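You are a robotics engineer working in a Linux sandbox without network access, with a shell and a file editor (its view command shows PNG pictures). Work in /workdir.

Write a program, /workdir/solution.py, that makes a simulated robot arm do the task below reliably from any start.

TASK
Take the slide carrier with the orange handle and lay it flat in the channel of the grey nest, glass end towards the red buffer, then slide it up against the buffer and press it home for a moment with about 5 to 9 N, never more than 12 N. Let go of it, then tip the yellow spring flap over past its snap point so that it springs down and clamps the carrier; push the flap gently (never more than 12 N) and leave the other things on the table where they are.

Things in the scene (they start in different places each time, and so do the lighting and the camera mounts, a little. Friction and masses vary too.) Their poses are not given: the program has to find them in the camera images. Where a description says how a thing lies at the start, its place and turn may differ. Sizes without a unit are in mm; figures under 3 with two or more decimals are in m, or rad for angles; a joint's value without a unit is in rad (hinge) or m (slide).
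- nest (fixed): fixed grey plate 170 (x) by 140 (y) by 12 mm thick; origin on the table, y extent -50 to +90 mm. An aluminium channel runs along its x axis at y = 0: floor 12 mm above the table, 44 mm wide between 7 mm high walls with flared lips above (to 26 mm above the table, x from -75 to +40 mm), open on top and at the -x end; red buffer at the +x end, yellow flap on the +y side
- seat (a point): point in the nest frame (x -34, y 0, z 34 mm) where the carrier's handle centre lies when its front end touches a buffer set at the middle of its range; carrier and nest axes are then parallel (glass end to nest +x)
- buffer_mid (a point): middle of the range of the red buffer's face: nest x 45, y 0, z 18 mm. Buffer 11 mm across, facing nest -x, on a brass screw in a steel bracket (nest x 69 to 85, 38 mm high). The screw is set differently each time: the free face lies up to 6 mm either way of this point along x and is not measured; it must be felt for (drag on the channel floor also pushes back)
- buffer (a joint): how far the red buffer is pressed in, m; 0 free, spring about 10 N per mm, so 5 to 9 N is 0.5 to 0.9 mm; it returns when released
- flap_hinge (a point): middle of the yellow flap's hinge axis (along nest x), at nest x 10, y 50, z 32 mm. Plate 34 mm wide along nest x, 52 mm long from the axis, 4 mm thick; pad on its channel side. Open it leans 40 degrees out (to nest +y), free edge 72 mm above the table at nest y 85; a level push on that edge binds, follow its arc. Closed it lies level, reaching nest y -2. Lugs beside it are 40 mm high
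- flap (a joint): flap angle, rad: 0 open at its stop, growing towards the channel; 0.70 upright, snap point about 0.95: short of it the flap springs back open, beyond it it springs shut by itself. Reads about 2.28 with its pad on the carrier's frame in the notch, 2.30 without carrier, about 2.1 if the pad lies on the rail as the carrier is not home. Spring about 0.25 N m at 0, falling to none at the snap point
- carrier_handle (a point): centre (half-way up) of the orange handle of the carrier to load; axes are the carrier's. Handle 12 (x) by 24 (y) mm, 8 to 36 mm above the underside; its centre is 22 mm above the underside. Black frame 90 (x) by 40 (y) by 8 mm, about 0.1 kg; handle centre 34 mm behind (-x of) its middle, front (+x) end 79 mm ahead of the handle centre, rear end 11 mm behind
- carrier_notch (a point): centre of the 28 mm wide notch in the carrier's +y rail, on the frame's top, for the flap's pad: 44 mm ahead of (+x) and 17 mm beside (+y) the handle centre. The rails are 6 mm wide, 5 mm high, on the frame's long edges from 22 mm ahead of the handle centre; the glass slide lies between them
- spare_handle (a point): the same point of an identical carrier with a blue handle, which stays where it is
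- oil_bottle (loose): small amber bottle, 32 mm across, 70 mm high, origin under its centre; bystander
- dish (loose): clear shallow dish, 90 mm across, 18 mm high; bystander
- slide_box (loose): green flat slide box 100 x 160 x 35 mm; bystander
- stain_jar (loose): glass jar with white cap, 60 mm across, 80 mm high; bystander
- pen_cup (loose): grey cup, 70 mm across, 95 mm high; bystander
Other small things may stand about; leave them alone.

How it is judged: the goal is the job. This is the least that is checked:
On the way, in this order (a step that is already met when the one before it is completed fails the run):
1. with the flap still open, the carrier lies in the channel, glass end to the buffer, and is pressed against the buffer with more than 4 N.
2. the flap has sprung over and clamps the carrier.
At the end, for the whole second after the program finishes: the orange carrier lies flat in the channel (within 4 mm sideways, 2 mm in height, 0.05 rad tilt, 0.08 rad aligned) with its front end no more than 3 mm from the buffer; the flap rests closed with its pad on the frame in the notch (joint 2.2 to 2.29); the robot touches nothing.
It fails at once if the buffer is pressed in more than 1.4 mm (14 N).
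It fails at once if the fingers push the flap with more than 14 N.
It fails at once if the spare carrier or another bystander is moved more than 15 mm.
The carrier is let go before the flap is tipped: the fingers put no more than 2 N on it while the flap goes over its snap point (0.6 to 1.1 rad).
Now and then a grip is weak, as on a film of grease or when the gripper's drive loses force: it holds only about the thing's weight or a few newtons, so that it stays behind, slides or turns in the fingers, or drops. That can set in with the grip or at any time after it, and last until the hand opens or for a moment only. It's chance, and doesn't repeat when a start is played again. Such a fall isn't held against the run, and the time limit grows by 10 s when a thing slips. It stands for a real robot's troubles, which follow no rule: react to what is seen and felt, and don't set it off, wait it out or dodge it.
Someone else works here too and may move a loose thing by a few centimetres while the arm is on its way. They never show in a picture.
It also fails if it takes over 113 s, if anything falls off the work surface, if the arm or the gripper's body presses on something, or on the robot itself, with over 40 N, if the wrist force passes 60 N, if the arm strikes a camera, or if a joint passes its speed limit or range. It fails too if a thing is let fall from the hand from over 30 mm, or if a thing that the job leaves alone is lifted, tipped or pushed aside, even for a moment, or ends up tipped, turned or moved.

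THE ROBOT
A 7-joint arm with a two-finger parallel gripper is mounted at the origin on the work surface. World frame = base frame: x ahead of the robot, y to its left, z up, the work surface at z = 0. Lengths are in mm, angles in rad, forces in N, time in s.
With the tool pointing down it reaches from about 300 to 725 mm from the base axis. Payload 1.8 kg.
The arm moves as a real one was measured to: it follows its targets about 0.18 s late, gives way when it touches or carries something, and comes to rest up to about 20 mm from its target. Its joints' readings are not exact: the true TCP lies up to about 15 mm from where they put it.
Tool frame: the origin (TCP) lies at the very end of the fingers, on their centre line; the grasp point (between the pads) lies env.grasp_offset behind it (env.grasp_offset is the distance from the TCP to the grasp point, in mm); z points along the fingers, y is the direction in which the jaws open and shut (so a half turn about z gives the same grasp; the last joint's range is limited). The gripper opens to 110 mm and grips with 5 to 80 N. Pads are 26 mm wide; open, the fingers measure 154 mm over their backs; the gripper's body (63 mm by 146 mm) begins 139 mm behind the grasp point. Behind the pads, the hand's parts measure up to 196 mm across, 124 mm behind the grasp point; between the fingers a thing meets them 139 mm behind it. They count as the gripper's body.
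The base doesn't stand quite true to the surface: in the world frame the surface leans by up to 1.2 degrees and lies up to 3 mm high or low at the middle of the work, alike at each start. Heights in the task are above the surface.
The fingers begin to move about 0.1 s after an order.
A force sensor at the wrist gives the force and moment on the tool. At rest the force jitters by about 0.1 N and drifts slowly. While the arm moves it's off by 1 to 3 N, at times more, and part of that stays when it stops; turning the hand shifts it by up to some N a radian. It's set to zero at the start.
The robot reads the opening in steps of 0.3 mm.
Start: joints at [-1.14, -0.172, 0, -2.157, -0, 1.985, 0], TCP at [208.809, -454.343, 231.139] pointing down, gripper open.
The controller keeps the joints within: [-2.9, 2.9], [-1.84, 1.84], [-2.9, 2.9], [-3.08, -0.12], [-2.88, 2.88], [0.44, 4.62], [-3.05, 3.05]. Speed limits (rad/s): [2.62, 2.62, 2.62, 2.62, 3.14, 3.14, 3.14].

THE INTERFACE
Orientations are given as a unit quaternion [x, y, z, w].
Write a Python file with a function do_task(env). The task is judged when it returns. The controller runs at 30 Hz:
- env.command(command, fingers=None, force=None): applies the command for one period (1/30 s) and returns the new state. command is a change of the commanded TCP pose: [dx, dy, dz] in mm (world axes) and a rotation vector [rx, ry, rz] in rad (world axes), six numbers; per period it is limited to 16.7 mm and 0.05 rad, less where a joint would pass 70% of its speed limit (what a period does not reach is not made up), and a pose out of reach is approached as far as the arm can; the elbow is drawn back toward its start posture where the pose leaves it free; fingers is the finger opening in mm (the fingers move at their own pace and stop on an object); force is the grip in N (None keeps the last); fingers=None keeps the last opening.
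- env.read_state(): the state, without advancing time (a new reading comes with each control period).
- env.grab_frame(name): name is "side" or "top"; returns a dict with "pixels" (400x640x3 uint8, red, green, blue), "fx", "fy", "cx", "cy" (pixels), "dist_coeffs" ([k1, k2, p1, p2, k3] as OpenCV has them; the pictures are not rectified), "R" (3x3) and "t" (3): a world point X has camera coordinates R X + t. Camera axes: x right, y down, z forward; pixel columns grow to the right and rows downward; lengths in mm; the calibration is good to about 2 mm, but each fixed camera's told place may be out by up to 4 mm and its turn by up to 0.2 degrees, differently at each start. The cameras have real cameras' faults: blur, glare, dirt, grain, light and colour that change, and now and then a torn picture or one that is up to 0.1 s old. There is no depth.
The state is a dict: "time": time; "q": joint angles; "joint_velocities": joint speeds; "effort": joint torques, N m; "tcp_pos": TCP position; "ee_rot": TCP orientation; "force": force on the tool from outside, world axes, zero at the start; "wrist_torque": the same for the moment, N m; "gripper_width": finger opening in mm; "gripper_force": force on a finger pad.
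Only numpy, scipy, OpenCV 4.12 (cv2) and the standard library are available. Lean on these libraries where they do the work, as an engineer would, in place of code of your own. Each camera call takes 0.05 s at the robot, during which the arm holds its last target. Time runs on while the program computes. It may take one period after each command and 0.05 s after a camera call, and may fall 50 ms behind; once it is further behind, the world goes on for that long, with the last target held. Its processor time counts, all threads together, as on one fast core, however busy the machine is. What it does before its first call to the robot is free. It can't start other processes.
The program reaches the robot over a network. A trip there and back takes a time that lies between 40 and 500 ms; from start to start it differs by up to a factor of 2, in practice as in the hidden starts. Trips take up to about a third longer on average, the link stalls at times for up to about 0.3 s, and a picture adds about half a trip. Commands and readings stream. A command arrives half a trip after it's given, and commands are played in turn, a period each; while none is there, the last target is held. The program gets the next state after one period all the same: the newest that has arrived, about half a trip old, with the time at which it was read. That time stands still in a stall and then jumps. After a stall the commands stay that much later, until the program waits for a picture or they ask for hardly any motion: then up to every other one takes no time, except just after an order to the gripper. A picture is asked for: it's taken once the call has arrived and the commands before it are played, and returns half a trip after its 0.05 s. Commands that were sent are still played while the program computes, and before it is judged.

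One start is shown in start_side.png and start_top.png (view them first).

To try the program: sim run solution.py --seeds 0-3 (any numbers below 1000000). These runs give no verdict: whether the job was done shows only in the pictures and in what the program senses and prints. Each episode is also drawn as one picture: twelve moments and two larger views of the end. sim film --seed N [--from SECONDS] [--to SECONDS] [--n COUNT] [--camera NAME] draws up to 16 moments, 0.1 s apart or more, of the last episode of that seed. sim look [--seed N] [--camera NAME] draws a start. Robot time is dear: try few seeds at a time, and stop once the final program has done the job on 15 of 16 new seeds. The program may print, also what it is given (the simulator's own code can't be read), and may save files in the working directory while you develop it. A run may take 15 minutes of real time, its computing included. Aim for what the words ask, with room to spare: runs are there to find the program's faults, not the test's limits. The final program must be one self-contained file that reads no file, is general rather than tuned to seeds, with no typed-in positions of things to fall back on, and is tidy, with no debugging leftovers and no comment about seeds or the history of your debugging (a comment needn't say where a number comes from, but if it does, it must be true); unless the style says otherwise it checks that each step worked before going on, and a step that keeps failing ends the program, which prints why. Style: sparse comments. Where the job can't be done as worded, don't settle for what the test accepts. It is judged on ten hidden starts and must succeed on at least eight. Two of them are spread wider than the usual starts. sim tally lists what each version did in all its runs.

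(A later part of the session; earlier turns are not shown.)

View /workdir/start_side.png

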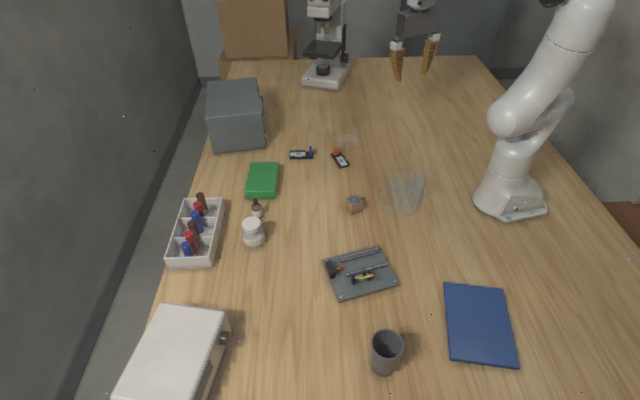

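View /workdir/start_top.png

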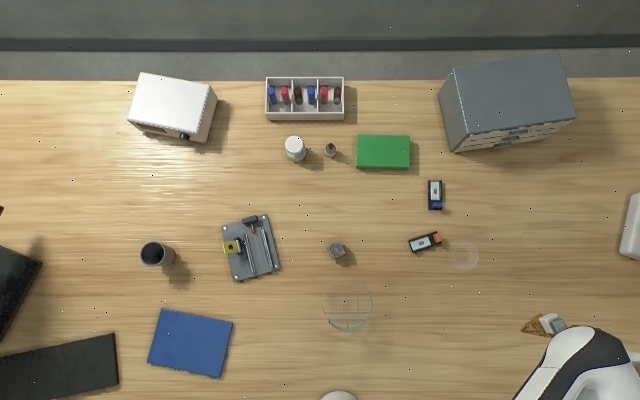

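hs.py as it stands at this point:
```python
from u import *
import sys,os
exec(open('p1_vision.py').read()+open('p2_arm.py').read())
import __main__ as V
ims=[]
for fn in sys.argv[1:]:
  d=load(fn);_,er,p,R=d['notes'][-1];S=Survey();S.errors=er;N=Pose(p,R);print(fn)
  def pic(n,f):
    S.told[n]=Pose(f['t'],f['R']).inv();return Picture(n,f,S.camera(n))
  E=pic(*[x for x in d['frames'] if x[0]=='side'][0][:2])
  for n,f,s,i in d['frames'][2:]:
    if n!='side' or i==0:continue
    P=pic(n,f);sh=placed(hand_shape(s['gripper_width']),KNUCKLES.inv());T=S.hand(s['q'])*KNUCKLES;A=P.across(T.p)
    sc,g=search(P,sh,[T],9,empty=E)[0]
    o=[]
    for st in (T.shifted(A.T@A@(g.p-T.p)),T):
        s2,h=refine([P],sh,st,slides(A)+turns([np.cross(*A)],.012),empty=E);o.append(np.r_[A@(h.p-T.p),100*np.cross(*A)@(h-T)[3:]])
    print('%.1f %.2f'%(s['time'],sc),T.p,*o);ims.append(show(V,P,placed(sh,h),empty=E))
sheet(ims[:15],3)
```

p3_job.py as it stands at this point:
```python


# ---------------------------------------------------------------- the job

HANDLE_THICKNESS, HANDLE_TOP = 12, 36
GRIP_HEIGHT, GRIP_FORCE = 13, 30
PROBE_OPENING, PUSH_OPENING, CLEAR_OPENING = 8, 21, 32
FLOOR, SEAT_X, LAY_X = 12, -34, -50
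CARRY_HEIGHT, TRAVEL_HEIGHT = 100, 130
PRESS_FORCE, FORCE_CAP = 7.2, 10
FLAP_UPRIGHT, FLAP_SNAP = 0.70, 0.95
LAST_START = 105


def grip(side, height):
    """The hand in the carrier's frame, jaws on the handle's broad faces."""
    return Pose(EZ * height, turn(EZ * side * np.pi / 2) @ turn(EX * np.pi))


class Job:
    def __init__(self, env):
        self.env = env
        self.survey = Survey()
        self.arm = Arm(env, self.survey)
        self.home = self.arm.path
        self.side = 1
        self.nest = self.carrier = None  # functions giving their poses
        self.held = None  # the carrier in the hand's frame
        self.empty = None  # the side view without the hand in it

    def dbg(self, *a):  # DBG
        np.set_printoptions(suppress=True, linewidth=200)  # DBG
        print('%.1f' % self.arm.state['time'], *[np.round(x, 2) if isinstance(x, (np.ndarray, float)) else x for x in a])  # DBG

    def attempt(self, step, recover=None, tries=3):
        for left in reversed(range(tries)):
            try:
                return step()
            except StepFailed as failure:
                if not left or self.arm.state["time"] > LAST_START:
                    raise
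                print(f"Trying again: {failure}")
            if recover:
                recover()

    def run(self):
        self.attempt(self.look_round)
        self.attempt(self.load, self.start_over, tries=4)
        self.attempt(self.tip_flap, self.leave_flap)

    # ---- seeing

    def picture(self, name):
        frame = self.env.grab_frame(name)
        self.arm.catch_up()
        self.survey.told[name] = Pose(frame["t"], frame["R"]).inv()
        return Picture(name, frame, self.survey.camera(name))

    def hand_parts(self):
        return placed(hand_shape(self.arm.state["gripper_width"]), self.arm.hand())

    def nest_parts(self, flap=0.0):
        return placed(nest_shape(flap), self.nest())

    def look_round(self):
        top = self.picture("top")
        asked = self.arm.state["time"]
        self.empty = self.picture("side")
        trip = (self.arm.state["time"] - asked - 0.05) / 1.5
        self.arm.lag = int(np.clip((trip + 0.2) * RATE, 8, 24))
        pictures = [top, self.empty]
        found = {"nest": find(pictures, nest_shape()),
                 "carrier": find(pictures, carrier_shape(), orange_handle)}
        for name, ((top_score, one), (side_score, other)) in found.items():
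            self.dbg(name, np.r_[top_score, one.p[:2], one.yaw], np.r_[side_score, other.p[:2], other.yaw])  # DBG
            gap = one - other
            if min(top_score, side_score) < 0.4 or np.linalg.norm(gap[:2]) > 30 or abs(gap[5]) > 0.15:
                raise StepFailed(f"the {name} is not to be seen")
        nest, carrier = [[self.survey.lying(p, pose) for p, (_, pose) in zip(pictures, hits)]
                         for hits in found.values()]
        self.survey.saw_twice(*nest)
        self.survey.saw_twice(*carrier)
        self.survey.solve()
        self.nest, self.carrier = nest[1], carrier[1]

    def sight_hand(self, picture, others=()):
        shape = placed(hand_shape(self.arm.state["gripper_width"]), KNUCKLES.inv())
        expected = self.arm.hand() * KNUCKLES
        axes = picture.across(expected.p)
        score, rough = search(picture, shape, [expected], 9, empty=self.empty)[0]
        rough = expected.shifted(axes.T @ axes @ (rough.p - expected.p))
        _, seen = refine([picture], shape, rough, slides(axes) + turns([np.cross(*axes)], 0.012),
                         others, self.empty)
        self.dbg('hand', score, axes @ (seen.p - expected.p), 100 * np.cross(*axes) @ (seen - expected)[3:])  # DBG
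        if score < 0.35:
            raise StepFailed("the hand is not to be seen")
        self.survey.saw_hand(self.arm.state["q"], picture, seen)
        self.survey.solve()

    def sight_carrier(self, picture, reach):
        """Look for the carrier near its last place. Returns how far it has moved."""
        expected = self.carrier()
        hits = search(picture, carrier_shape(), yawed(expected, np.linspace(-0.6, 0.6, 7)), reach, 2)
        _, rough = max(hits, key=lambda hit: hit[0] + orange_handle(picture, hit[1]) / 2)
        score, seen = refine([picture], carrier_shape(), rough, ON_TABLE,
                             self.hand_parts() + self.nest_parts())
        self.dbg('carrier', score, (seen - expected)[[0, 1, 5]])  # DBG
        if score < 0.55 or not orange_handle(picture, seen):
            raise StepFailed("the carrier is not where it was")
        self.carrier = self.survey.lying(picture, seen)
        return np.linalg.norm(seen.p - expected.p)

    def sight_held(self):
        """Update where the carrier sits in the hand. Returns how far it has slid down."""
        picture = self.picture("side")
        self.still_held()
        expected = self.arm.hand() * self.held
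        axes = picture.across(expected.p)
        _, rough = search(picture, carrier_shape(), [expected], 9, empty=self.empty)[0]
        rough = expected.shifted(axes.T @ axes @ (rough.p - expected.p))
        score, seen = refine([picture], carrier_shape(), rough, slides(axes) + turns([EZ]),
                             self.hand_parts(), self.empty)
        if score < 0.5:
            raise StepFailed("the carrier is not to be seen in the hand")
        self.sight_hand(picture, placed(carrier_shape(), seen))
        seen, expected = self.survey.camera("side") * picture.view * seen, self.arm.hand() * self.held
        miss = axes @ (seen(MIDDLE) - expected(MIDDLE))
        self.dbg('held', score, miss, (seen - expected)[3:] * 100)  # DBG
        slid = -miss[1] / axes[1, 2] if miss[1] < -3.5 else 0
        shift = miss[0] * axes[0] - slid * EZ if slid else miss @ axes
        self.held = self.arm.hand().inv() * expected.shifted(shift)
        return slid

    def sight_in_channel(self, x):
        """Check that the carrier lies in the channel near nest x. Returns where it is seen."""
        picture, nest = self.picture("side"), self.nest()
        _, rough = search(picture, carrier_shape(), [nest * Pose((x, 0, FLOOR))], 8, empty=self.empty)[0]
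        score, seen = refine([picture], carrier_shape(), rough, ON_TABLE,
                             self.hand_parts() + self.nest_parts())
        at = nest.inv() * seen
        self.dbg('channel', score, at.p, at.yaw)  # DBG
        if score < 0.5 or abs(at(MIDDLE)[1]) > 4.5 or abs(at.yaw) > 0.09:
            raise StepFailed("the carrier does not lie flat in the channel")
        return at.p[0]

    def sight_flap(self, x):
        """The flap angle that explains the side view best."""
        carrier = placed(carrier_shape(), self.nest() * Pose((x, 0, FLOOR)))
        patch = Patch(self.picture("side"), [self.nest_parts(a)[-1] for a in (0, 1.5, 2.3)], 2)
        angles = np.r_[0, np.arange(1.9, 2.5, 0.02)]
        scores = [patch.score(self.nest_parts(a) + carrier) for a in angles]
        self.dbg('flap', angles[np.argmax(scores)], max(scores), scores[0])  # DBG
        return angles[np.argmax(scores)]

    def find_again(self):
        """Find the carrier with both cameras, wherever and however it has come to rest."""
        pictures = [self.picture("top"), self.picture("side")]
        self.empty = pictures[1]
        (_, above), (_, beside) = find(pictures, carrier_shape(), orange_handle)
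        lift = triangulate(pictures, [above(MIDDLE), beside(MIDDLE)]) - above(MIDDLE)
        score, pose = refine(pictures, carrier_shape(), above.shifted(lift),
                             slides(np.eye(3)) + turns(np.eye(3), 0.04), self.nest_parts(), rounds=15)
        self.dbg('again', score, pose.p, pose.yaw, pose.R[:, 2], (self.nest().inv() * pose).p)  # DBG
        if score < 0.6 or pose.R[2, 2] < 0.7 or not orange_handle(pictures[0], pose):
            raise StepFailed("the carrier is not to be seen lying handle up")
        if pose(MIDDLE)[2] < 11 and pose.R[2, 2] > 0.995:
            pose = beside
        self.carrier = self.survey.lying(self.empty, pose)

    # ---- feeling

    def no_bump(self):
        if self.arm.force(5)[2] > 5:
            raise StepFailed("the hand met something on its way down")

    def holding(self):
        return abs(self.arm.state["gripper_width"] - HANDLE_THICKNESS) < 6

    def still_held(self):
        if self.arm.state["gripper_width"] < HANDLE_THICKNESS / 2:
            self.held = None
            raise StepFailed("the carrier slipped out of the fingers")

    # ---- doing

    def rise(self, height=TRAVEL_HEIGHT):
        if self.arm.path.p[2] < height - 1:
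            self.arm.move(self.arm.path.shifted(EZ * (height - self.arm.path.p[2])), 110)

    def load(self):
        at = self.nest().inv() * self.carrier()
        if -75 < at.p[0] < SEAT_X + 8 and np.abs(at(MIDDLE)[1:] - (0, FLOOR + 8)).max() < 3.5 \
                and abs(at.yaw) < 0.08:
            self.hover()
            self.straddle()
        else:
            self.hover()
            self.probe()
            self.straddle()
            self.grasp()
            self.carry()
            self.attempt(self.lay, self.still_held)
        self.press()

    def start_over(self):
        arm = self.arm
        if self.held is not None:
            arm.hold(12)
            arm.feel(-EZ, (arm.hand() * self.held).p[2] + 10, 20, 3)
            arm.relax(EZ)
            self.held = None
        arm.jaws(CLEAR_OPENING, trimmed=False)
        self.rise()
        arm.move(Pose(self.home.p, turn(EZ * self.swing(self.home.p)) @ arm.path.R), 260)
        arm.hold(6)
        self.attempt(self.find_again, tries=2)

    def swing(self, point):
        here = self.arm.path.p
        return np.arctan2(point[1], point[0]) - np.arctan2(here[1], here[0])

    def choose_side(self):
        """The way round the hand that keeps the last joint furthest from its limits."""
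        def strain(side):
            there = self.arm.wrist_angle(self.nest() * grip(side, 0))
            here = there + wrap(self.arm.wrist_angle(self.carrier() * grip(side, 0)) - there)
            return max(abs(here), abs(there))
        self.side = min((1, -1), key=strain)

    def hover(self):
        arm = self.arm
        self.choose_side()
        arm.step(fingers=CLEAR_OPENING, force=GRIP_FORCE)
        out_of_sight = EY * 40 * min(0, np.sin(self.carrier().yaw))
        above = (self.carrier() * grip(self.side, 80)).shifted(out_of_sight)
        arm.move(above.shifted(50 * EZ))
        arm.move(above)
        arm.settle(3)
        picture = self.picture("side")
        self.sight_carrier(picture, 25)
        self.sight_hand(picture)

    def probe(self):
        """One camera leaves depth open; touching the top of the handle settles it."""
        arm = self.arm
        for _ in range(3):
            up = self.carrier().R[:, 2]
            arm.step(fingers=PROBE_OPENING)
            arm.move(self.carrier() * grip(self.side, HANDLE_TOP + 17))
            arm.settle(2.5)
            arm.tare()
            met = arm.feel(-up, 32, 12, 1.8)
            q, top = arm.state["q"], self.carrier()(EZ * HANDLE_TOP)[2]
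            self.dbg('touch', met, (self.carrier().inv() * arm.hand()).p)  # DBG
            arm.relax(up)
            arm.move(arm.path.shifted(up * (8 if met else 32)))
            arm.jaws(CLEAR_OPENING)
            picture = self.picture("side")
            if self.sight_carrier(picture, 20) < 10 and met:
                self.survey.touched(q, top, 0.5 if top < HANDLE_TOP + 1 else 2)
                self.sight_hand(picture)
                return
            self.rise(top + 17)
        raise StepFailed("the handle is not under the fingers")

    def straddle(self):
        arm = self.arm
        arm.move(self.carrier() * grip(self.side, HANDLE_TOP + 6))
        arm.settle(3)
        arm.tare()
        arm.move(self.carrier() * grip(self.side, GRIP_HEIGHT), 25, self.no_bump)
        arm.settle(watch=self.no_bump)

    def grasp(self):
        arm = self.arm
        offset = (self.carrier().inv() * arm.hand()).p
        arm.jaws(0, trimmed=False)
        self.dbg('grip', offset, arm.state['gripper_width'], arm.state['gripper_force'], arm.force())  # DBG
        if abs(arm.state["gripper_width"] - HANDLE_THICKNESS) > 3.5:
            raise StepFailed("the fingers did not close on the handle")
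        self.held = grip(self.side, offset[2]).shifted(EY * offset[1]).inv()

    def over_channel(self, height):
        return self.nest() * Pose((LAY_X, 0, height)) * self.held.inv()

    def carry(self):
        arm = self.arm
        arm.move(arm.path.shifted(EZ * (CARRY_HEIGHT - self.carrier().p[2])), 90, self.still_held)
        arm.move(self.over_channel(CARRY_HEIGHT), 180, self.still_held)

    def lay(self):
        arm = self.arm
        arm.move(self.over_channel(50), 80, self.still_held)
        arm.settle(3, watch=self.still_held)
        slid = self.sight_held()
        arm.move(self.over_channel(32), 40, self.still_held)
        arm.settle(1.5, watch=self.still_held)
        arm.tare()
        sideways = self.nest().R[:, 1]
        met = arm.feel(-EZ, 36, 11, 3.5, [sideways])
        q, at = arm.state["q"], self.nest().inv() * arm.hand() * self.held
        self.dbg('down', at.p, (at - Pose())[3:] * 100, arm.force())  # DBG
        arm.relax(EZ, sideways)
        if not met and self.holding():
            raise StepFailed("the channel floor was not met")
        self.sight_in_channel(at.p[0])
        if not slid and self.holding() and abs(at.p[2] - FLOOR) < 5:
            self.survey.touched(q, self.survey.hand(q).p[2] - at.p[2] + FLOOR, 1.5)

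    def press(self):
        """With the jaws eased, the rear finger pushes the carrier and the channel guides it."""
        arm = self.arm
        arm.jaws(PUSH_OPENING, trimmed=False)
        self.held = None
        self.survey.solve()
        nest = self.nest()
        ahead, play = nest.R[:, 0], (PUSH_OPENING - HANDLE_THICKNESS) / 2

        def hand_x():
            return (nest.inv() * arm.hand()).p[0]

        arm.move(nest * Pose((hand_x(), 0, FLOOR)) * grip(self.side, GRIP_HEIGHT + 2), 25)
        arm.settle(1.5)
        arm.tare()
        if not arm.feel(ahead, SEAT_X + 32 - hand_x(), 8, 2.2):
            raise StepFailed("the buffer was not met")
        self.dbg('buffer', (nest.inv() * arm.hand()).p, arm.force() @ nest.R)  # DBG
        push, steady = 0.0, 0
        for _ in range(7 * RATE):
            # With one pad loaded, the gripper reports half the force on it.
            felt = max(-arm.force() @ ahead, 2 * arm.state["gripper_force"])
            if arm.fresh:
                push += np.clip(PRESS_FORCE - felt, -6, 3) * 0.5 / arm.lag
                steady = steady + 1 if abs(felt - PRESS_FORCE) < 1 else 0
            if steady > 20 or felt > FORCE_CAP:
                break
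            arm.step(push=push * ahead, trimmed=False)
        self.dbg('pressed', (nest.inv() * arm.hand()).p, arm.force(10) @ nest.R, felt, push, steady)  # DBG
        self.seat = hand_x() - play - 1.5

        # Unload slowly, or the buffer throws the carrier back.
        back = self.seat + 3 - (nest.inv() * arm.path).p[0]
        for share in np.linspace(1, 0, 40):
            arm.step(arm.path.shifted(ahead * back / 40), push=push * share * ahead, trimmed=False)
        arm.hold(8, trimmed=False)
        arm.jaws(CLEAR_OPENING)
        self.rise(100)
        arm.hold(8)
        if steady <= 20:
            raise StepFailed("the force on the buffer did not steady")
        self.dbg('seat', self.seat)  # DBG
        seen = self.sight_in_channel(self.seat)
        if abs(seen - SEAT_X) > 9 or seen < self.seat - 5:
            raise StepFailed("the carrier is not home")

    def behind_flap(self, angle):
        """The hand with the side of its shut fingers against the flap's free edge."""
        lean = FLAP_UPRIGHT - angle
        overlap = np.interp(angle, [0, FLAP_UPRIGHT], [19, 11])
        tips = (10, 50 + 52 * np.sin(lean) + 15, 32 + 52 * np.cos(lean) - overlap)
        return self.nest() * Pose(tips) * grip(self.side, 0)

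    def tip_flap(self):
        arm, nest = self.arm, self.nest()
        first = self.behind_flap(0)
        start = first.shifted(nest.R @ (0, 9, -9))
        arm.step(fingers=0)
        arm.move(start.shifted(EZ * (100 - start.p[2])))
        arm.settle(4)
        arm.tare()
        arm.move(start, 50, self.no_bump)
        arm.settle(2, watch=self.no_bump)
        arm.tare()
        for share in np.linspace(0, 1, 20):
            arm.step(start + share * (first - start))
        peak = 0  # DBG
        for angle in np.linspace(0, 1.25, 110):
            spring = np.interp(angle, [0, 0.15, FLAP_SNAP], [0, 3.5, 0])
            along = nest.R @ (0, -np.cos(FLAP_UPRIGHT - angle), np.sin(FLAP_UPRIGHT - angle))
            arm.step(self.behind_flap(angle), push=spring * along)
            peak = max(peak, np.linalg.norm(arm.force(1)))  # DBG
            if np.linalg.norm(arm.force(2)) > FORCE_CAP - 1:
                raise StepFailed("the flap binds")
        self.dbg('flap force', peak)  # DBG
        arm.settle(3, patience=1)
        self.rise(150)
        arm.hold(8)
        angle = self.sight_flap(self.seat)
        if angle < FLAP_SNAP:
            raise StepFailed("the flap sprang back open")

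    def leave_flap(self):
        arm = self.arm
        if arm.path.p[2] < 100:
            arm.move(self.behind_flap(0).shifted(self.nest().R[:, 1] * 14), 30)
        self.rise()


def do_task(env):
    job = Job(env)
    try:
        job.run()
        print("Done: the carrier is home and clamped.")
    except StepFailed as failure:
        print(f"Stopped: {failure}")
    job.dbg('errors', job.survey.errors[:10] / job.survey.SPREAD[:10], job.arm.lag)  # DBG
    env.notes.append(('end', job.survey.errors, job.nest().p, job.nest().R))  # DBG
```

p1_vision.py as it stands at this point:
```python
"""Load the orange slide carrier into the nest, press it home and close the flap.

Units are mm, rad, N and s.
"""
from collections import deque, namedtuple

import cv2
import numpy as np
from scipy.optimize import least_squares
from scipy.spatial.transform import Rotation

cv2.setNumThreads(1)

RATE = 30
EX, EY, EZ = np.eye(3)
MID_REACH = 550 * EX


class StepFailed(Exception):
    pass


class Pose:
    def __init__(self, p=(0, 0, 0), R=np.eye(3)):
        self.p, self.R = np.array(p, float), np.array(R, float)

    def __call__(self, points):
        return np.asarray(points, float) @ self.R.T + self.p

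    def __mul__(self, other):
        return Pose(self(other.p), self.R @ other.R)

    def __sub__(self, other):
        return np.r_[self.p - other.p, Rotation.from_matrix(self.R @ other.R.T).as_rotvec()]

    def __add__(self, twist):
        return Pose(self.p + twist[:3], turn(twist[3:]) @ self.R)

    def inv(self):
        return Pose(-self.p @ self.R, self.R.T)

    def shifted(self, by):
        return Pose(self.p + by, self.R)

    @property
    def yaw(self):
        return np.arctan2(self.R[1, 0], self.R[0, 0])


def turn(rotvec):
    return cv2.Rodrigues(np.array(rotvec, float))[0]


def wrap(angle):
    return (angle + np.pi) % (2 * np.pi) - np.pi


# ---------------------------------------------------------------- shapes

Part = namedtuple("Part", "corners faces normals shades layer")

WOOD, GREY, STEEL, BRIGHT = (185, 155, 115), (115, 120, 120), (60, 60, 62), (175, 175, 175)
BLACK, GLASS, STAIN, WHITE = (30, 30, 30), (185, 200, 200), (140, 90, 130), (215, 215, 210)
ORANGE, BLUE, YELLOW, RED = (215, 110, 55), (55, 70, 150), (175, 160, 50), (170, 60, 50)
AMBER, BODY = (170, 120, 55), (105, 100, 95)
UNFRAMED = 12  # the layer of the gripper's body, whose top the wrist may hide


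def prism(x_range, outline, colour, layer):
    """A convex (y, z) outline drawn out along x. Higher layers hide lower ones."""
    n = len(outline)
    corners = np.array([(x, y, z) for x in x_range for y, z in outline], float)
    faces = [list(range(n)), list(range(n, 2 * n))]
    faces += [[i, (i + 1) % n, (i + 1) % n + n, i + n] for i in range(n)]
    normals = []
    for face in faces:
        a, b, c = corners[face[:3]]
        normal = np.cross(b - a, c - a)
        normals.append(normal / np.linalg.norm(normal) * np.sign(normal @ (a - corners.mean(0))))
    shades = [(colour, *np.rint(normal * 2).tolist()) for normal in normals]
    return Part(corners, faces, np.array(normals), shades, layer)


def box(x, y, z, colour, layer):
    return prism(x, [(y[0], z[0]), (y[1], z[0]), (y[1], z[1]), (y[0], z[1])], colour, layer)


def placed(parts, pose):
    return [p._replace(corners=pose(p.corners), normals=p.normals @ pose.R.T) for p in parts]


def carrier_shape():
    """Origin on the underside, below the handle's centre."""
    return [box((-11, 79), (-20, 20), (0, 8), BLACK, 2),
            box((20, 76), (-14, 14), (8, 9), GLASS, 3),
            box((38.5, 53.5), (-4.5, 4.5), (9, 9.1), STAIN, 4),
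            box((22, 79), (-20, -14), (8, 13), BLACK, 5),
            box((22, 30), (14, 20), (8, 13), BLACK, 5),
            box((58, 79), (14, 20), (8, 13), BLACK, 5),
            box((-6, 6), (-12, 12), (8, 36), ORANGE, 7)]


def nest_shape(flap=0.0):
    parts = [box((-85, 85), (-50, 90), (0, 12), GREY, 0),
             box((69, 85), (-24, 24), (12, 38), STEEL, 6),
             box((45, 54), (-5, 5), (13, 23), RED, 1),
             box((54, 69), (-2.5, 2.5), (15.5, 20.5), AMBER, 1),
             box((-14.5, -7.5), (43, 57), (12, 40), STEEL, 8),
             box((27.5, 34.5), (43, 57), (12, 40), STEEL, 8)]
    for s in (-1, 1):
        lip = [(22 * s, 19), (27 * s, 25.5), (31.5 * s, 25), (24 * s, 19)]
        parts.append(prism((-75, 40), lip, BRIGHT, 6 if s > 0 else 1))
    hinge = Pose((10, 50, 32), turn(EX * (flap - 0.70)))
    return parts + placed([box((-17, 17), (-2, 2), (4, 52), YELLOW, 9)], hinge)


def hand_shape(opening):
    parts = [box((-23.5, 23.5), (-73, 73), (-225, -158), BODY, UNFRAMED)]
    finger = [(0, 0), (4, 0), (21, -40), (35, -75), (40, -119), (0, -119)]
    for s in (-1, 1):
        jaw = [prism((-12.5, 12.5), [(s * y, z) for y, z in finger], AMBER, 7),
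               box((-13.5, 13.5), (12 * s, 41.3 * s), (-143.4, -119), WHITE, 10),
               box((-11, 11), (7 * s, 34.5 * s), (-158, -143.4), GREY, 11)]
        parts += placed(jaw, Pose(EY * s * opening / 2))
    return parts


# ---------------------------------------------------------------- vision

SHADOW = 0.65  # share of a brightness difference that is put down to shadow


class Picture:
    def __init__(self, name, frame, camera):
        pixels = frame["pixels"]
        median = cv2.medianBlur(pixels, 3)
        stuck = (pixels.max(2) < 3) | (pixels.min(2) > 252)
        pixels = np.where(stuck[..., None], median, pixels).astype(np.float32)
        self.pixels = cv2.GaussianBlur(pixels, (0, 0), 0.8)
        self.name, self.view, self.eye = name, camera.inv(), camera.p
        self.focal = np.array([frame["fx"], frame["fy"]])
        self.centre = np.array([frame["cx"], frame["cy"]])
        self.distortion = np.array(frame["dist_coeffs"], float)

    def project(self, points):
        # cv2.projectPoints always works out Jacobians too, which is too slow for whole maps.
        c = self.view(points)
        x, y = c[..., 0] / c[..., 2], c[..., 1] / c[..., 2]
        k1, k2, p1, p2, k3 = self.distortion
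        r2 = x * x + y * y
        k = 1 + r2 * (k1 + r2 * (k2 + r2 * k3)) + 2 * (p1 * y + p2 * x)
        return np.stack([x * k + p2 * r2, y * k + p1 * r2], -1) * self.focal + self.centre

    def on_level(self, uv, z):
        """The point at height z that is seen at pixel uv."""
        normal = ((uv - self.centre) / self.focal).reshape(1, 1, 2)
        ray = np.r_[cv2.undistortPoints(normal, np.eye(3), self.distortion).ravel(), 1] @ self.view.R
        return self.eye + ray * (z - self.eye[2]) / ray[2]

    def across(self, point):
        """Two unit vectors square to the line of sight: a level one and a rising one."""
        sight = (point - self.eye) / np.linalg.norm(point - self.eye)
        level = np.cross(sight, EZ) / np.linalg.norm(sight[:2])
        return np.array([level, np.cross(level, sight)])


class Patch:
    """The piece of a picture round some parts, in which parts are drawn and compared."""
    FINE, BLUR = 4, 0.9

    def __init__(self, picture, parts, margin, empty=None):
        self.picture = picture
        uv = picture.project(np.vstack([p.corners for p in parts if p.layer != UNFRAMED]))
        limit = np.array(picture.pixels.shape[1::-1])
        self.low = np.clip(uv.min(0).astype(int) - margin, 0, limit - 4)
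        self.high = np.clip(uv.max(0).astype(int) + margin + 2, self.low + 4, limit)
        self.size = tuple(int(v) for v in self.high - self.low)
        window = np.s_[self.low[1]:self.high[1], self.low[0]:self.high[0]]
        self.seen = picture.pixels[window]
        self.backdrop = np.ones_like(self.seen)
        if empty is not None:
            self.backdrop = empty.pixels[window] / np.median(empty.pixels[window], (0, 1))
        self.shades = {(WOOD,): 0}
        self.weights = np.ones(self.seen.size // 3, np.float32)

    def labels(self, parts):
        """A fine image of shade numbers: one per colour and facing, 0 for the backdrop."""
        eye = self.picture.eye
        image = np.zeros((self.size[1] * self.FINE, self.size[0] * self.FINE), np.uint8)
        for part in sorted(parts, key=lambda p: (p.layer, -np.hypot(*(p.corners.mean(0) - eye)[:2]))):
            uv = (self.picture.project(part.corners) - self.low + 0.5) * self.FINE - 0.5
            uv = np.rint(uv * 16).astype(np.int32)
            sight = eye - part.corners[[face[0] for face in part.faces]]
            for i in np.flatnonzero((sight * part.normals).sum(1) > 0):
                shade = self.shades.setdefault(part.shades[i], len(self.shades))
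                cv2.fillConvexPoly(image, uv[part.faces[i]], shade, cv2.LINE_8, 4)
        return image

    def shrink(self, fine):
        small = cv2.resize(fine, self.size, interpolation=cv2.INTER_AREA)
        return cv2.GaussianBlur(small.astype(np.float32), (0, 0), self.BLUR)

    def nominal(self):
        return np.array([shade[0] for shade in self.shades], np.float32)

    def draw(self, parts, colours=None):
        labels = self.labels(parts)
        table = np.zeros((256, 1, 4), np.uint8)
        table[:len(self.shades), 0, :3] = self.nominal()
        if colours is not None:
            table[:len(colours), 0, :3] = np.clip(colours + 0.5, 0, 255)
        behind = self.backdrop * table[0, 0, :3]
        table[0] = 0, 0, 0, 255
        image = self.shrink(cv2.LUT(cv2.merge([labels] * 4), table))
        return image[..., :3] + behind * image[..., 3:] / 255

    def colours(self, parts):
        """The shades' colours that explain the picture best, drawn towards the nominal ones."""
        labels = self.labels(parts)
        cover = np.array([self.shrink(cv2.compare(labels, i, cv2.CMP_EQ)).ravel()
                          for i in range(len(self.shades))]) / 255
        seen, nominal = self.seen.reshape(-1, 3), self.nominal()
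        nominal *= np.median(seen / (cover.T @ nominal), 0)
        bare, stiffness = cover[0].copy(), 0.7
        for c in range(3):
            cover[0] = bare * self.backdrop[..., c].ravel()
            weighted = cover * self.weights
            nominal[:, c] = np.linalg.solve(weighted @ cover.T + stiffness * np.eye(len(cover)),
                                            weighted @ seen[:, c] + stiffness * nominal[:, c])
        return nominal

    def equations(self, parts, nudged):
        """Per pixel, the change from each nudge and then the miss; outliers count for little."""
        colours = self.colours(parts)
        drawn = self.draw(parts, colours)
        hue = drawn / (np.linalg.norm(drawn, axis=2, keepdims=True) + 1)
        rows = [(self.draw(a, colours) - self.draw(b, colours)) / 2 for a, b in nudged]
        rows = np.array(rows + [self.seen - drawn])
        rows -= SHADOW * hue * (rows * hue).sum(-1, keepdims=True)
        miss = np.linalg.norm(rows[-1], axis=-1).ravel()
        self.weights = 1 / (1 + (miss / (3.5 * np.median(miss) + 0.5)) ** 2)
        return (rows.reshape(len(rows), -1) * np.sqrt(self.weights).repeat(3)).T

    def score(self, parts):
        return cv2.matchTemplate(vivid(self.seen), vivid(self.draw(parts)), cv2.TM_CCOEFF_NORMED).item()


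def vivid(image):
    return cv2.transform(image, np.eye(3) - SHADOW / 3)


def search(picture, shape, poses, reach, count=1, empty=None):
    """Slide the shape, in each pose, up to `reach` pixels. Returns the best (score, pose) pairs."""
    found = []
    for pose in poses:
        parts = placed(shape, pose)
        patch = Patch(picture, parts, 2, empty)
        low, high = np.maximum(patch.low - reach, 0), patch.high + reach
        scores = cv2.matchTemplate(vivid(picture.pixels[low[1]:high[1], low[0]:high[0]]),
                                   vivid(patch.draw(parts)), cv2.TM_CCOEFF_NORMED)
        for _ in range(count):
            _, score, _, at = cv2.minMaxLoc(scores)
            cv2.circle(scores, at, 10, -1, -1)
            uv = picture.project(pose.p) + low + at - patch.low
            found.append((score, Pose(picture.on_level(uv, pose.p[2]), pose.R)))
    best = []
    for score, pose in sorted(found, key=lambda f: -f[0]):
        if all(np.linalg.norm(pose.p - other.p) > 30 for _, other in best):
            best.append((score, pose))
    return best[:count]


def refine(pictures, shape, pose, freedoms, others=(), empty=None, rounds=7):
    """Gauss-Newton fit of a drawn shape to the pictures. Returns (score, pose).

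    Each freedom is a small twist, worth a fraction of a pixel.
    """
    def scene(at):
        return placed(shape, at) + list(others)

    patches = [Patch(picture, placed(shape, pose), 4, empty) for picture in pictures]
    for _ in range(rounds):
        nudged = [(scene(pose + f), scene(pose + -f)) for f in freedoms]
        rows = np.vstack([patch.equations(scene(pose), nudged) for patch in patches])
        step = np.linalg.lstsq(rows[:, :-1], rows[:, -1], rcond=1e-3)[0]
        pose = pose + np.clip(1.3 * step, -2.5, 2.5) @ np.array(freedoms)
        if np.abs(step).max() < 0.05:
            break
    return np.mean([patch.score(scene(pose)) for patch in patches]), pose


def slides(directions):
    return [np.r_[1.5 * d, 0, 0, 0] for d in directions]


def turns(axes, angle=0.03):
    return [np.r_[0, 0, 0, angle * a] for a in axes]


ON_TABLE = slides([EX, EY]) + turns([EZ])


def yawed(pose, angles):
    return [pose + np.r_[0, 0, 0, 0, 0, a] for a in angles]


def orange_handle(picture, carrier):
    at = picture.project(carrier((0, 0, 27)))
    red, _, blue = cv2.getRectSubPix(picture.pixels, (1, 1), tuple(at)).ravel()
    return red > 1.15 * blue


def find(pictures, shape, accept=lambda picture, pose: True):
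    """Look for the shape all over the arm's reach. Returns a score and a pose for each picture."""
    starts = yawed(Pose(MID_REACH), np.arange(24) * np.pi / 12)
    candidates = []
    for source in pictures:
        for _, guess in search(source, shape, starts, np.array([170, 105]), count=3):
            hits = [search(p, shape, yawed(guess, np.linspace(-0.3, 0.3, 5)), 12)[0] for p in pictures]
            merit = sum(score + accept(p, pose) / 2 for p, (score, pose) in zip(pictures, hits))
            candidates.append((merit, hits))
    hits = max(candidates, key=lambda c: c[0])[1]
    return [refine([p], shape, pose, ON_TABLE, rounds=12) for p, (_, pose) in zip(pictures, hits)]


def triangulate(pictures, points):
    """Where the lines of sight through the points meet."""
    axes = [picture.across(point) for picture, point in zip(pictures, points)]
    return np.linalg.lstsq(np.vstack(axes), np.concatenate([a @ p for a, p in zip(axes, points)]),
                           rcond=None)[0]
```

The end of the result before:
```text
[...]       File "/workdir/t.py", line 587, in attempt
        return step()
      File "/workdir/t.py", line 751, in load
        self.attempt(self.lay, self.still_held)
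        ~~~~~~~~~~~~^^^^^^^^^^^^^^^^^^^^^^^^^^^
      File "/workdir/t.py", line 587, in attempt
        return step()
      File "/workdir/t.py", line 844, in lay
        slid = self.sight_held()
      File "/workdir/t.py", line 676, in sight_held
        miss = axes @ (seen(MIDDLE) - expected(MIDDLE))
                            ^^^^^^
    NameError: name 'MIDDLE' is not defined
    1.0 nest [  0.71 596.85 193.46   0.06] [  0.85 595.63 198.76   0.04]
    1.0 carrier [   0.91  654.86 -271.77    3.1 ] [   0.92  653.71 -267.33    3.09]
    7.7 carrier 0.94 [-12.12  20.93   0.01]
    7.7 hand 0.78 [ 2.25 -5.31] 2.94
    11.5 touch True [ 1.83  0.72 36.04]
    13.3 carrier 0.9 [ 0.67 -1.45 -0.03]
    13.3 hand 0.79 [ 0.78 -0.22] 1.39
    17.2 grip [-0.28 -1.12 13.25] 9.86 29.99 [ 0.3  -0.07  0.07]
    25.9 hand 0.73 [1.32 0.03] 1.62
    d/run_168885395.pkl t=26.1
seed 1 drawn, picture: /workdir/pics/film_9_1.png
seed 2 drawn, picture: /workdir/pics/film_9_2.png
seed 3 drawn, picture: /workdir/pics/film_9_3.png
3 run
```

```bash
cd /workdir; sed -i 's/^HANDLE_THICKNESS, HANDLE_TOP = 12, 36/&\nMIDDLE = (40, 0, 8)  # of the carrier, as the cameras see it/' p3_job.py
cat > build.sh <<'E'
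cat p1_vision.py p2_arm.py p3_job.py rec.py > t.py
cat p1_vision.py p2_arm.py p3_job.py | grep -v '# DBG' > solution.py
python3 - <<'P'
import dis,builtins,types,sys
for f in('t.py','solution.py'):
    c=compile(open(f).read(),f,'exec');g={};exec(c,g)
    def walk(c):
        for i in dis.get_instructions(c):
            if i.opname=='LOAD_GLOBAL' and i.argval not in g and not hasattr(builtins,i.argval): sys.exit('undefined '+i.argval)
        for k in c.co_consts:
            if isinstance(k,types.CodeType): walk(k)
    walk(c)
P
E
sh build.sh; OMP_NUM_THREADS=1 python3 hs.py d/run_168859032.pkl d/run_168863085.pkl d/run_168885395.pkl
```

View /workdir/a.png

```text
Traceback (most recent call last):
  File "/workdir/hs.py", line 7, in <module>
    d=load(fn);_,er,p,R=d['notes'][-1];S=Survey();S.errors=er;N=Pose(p,R);print(fn)
                        ~~~~~~~~~~^^^^
IndexError: list index out of range
```

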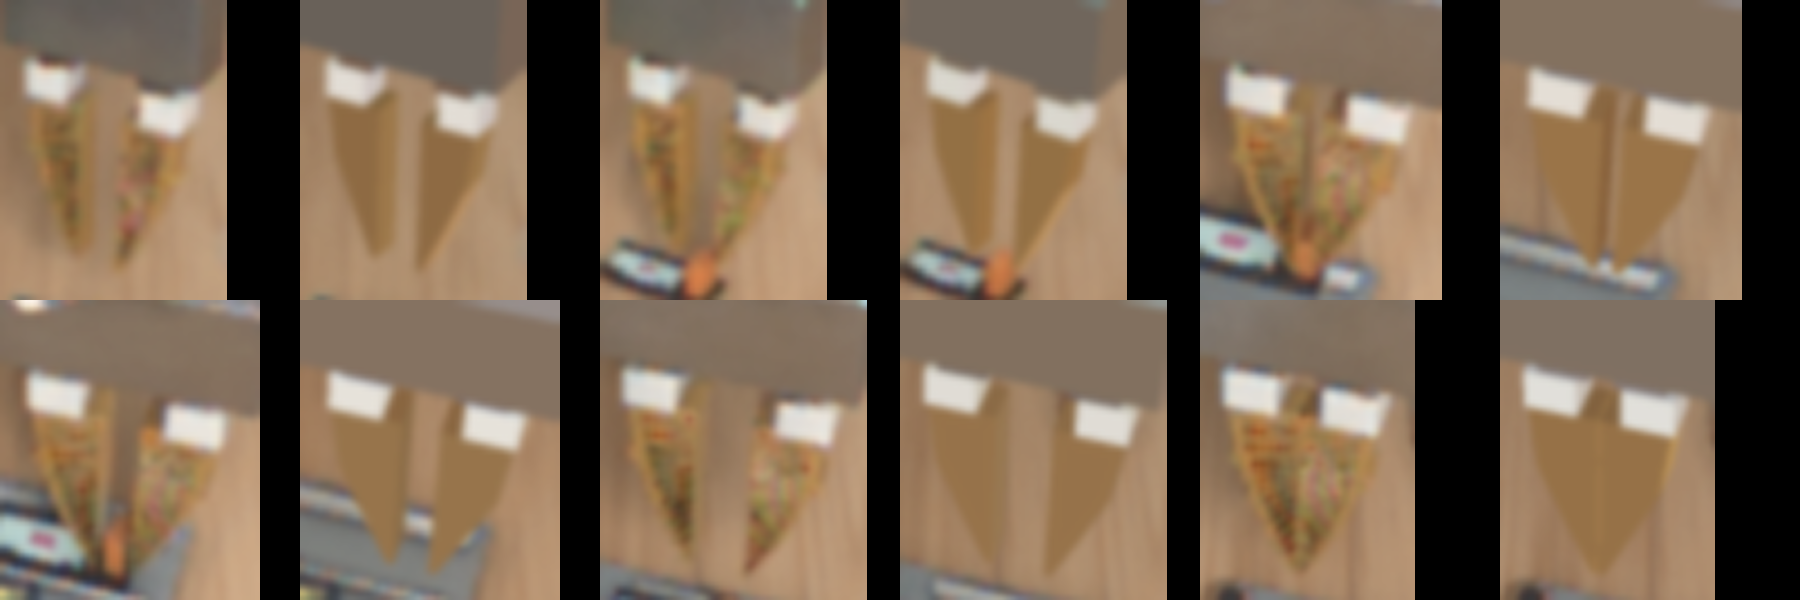

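```bash
cd /workdir; python3 - <<'E'
s=open('p1_vision.py').read()
s=s.replace("empty.pixels[window] / np.median(empty.pixels[window], (0, 1))","empty.pixels[window] / empty.wood")
s=s.replace("""        self.name, self.view""","""        self.wood = np.median(self.pixels[130:330:4, 240:480:4], (0, 1))
        self.name, self.view""")
s=s.replace("nominal *= np.median(seen / (cover.T @ nominal), 0)","nominal *= self.picture.wood / WOOD")
open('p1_vision.py','w').write(s)
s=open('p3_job.py').read()
s=s.replace("score, rough = search(picture, shape, [expected], 9","_, rough = search(picture, shape, [expected], 9").replace("""        _, seen = refine([picture], shape, rough, slides(axes) + turns([np.cross(*axes)], 0.012),
                         others""","""        score, seen = refine([picture], shape, rough, slides(axes) + turns([np.cross(*axes)], 0.012),
                             others""")
open('p3_job.py','w').write(s)
E
sh build.sh && OMP_NUM_THREADS=1 python3 hs.py d/run_162051067.pkl && sim run t.py --seeds 1
```

```text
d/run_162051067.pkl
7.4 0.89 [ 492.71 -242.58  197.63] [ 0.09 -0.25 -0.43] [ 0.09 -0.25 -0.43]
12.5 0.90 [ 494.88 -226.53  162.8 ] [ 0.38 -1.3  -0.82] [ 0.38 -1.3  -0.82]
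23.1 0.74 [495.44 236.67 181.38] [ 1.29 -1.01  0.5 ] [ 1.28 -1.12  0.41]
31.0 0.69 [496.3  239.39 147.44] [ 0.94 -1.23 -0.51] [ 0.94 -1.23 -0.51]
43.4 0.82 [519.25 234.84 225.49] [ 1.42 -1.9   0.06] [ 1.41 -1.74  0.11]
53.4 0.86 [563.11 257.1  268.91] [ 0.46 -1.97  0.01] [ 0.52 -1.86 -0.28]
seed 1: ran (48.82 s, 2.38 s of it while the program computed)
  peaks (forces smoothed over 0.04 s; joint_speed as a share of its limit): {'wrist_N': 7.41, 'joint_speed': 0.27}
  printed:
    0.6 nest [  0.8  628.29 127.85   0.26] [  0.83 631.05 122.13   0.26]
    0.6 carrier [   0.87  624.17 -189.6    -1.38] [   0.84  626.17 -191.62   -1.37]
    7.1 carrier 0.81 [-0.01 -0.01 -0.  ]
    7.1 hand 0.82 [  4.96 -10.99] 2.15
    10.9 touch True [-0.28 -0.29 32.91]
    12.2 carrier 0.75 [-0.11 -2.12 -0.  ]
    12.2 hand 0.85 [-0.07  0.17] 0.39
    15.3 grip [-0.23  0.83 12.58] 9.86 30.0 [-0.56  0.11  0.75]
    20.4 hand 0.63 [-0.78 -0.05] 1.48
    20.4 held 0.81 [ 0.6  -3.85] [ 0.11 -0.07 -1.6 ]
    26.0 down [-48.45  -1.67  12.54] [-0.13 -0.37  0.09] [-0.62 -0.91  3.57]
    26.5 channel 0.72 [-48.53  -4.93  12.  ] 0.02
    31.7 buffer [-29.68  -0.13  26.74] [-2.27 -0.26  0.47]
    33.4 pressed [-28.5   -0.19  26.94] [-7.42 -0.19  1.47] 7.54 3.89 21
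    36.4 seat -34.5
    36.8 channel 0.84 [-34.64  -6.09  12.  ] 0.05
    44.4 flap force 6.29
    47.3 flap 2.08 0.81 0.31
    Done: the carrier is home and clamped.
    47.3 errors [ 0.43  0.71  0.34 -0.99 -0.28 -0.89 -0.59 -0.01 -0.89 -0.08] 11
    d/run_170192235.pkl t=47.4
seed 1 drawn, picture: /workdir/pics/film_10_1.png
1 run
```

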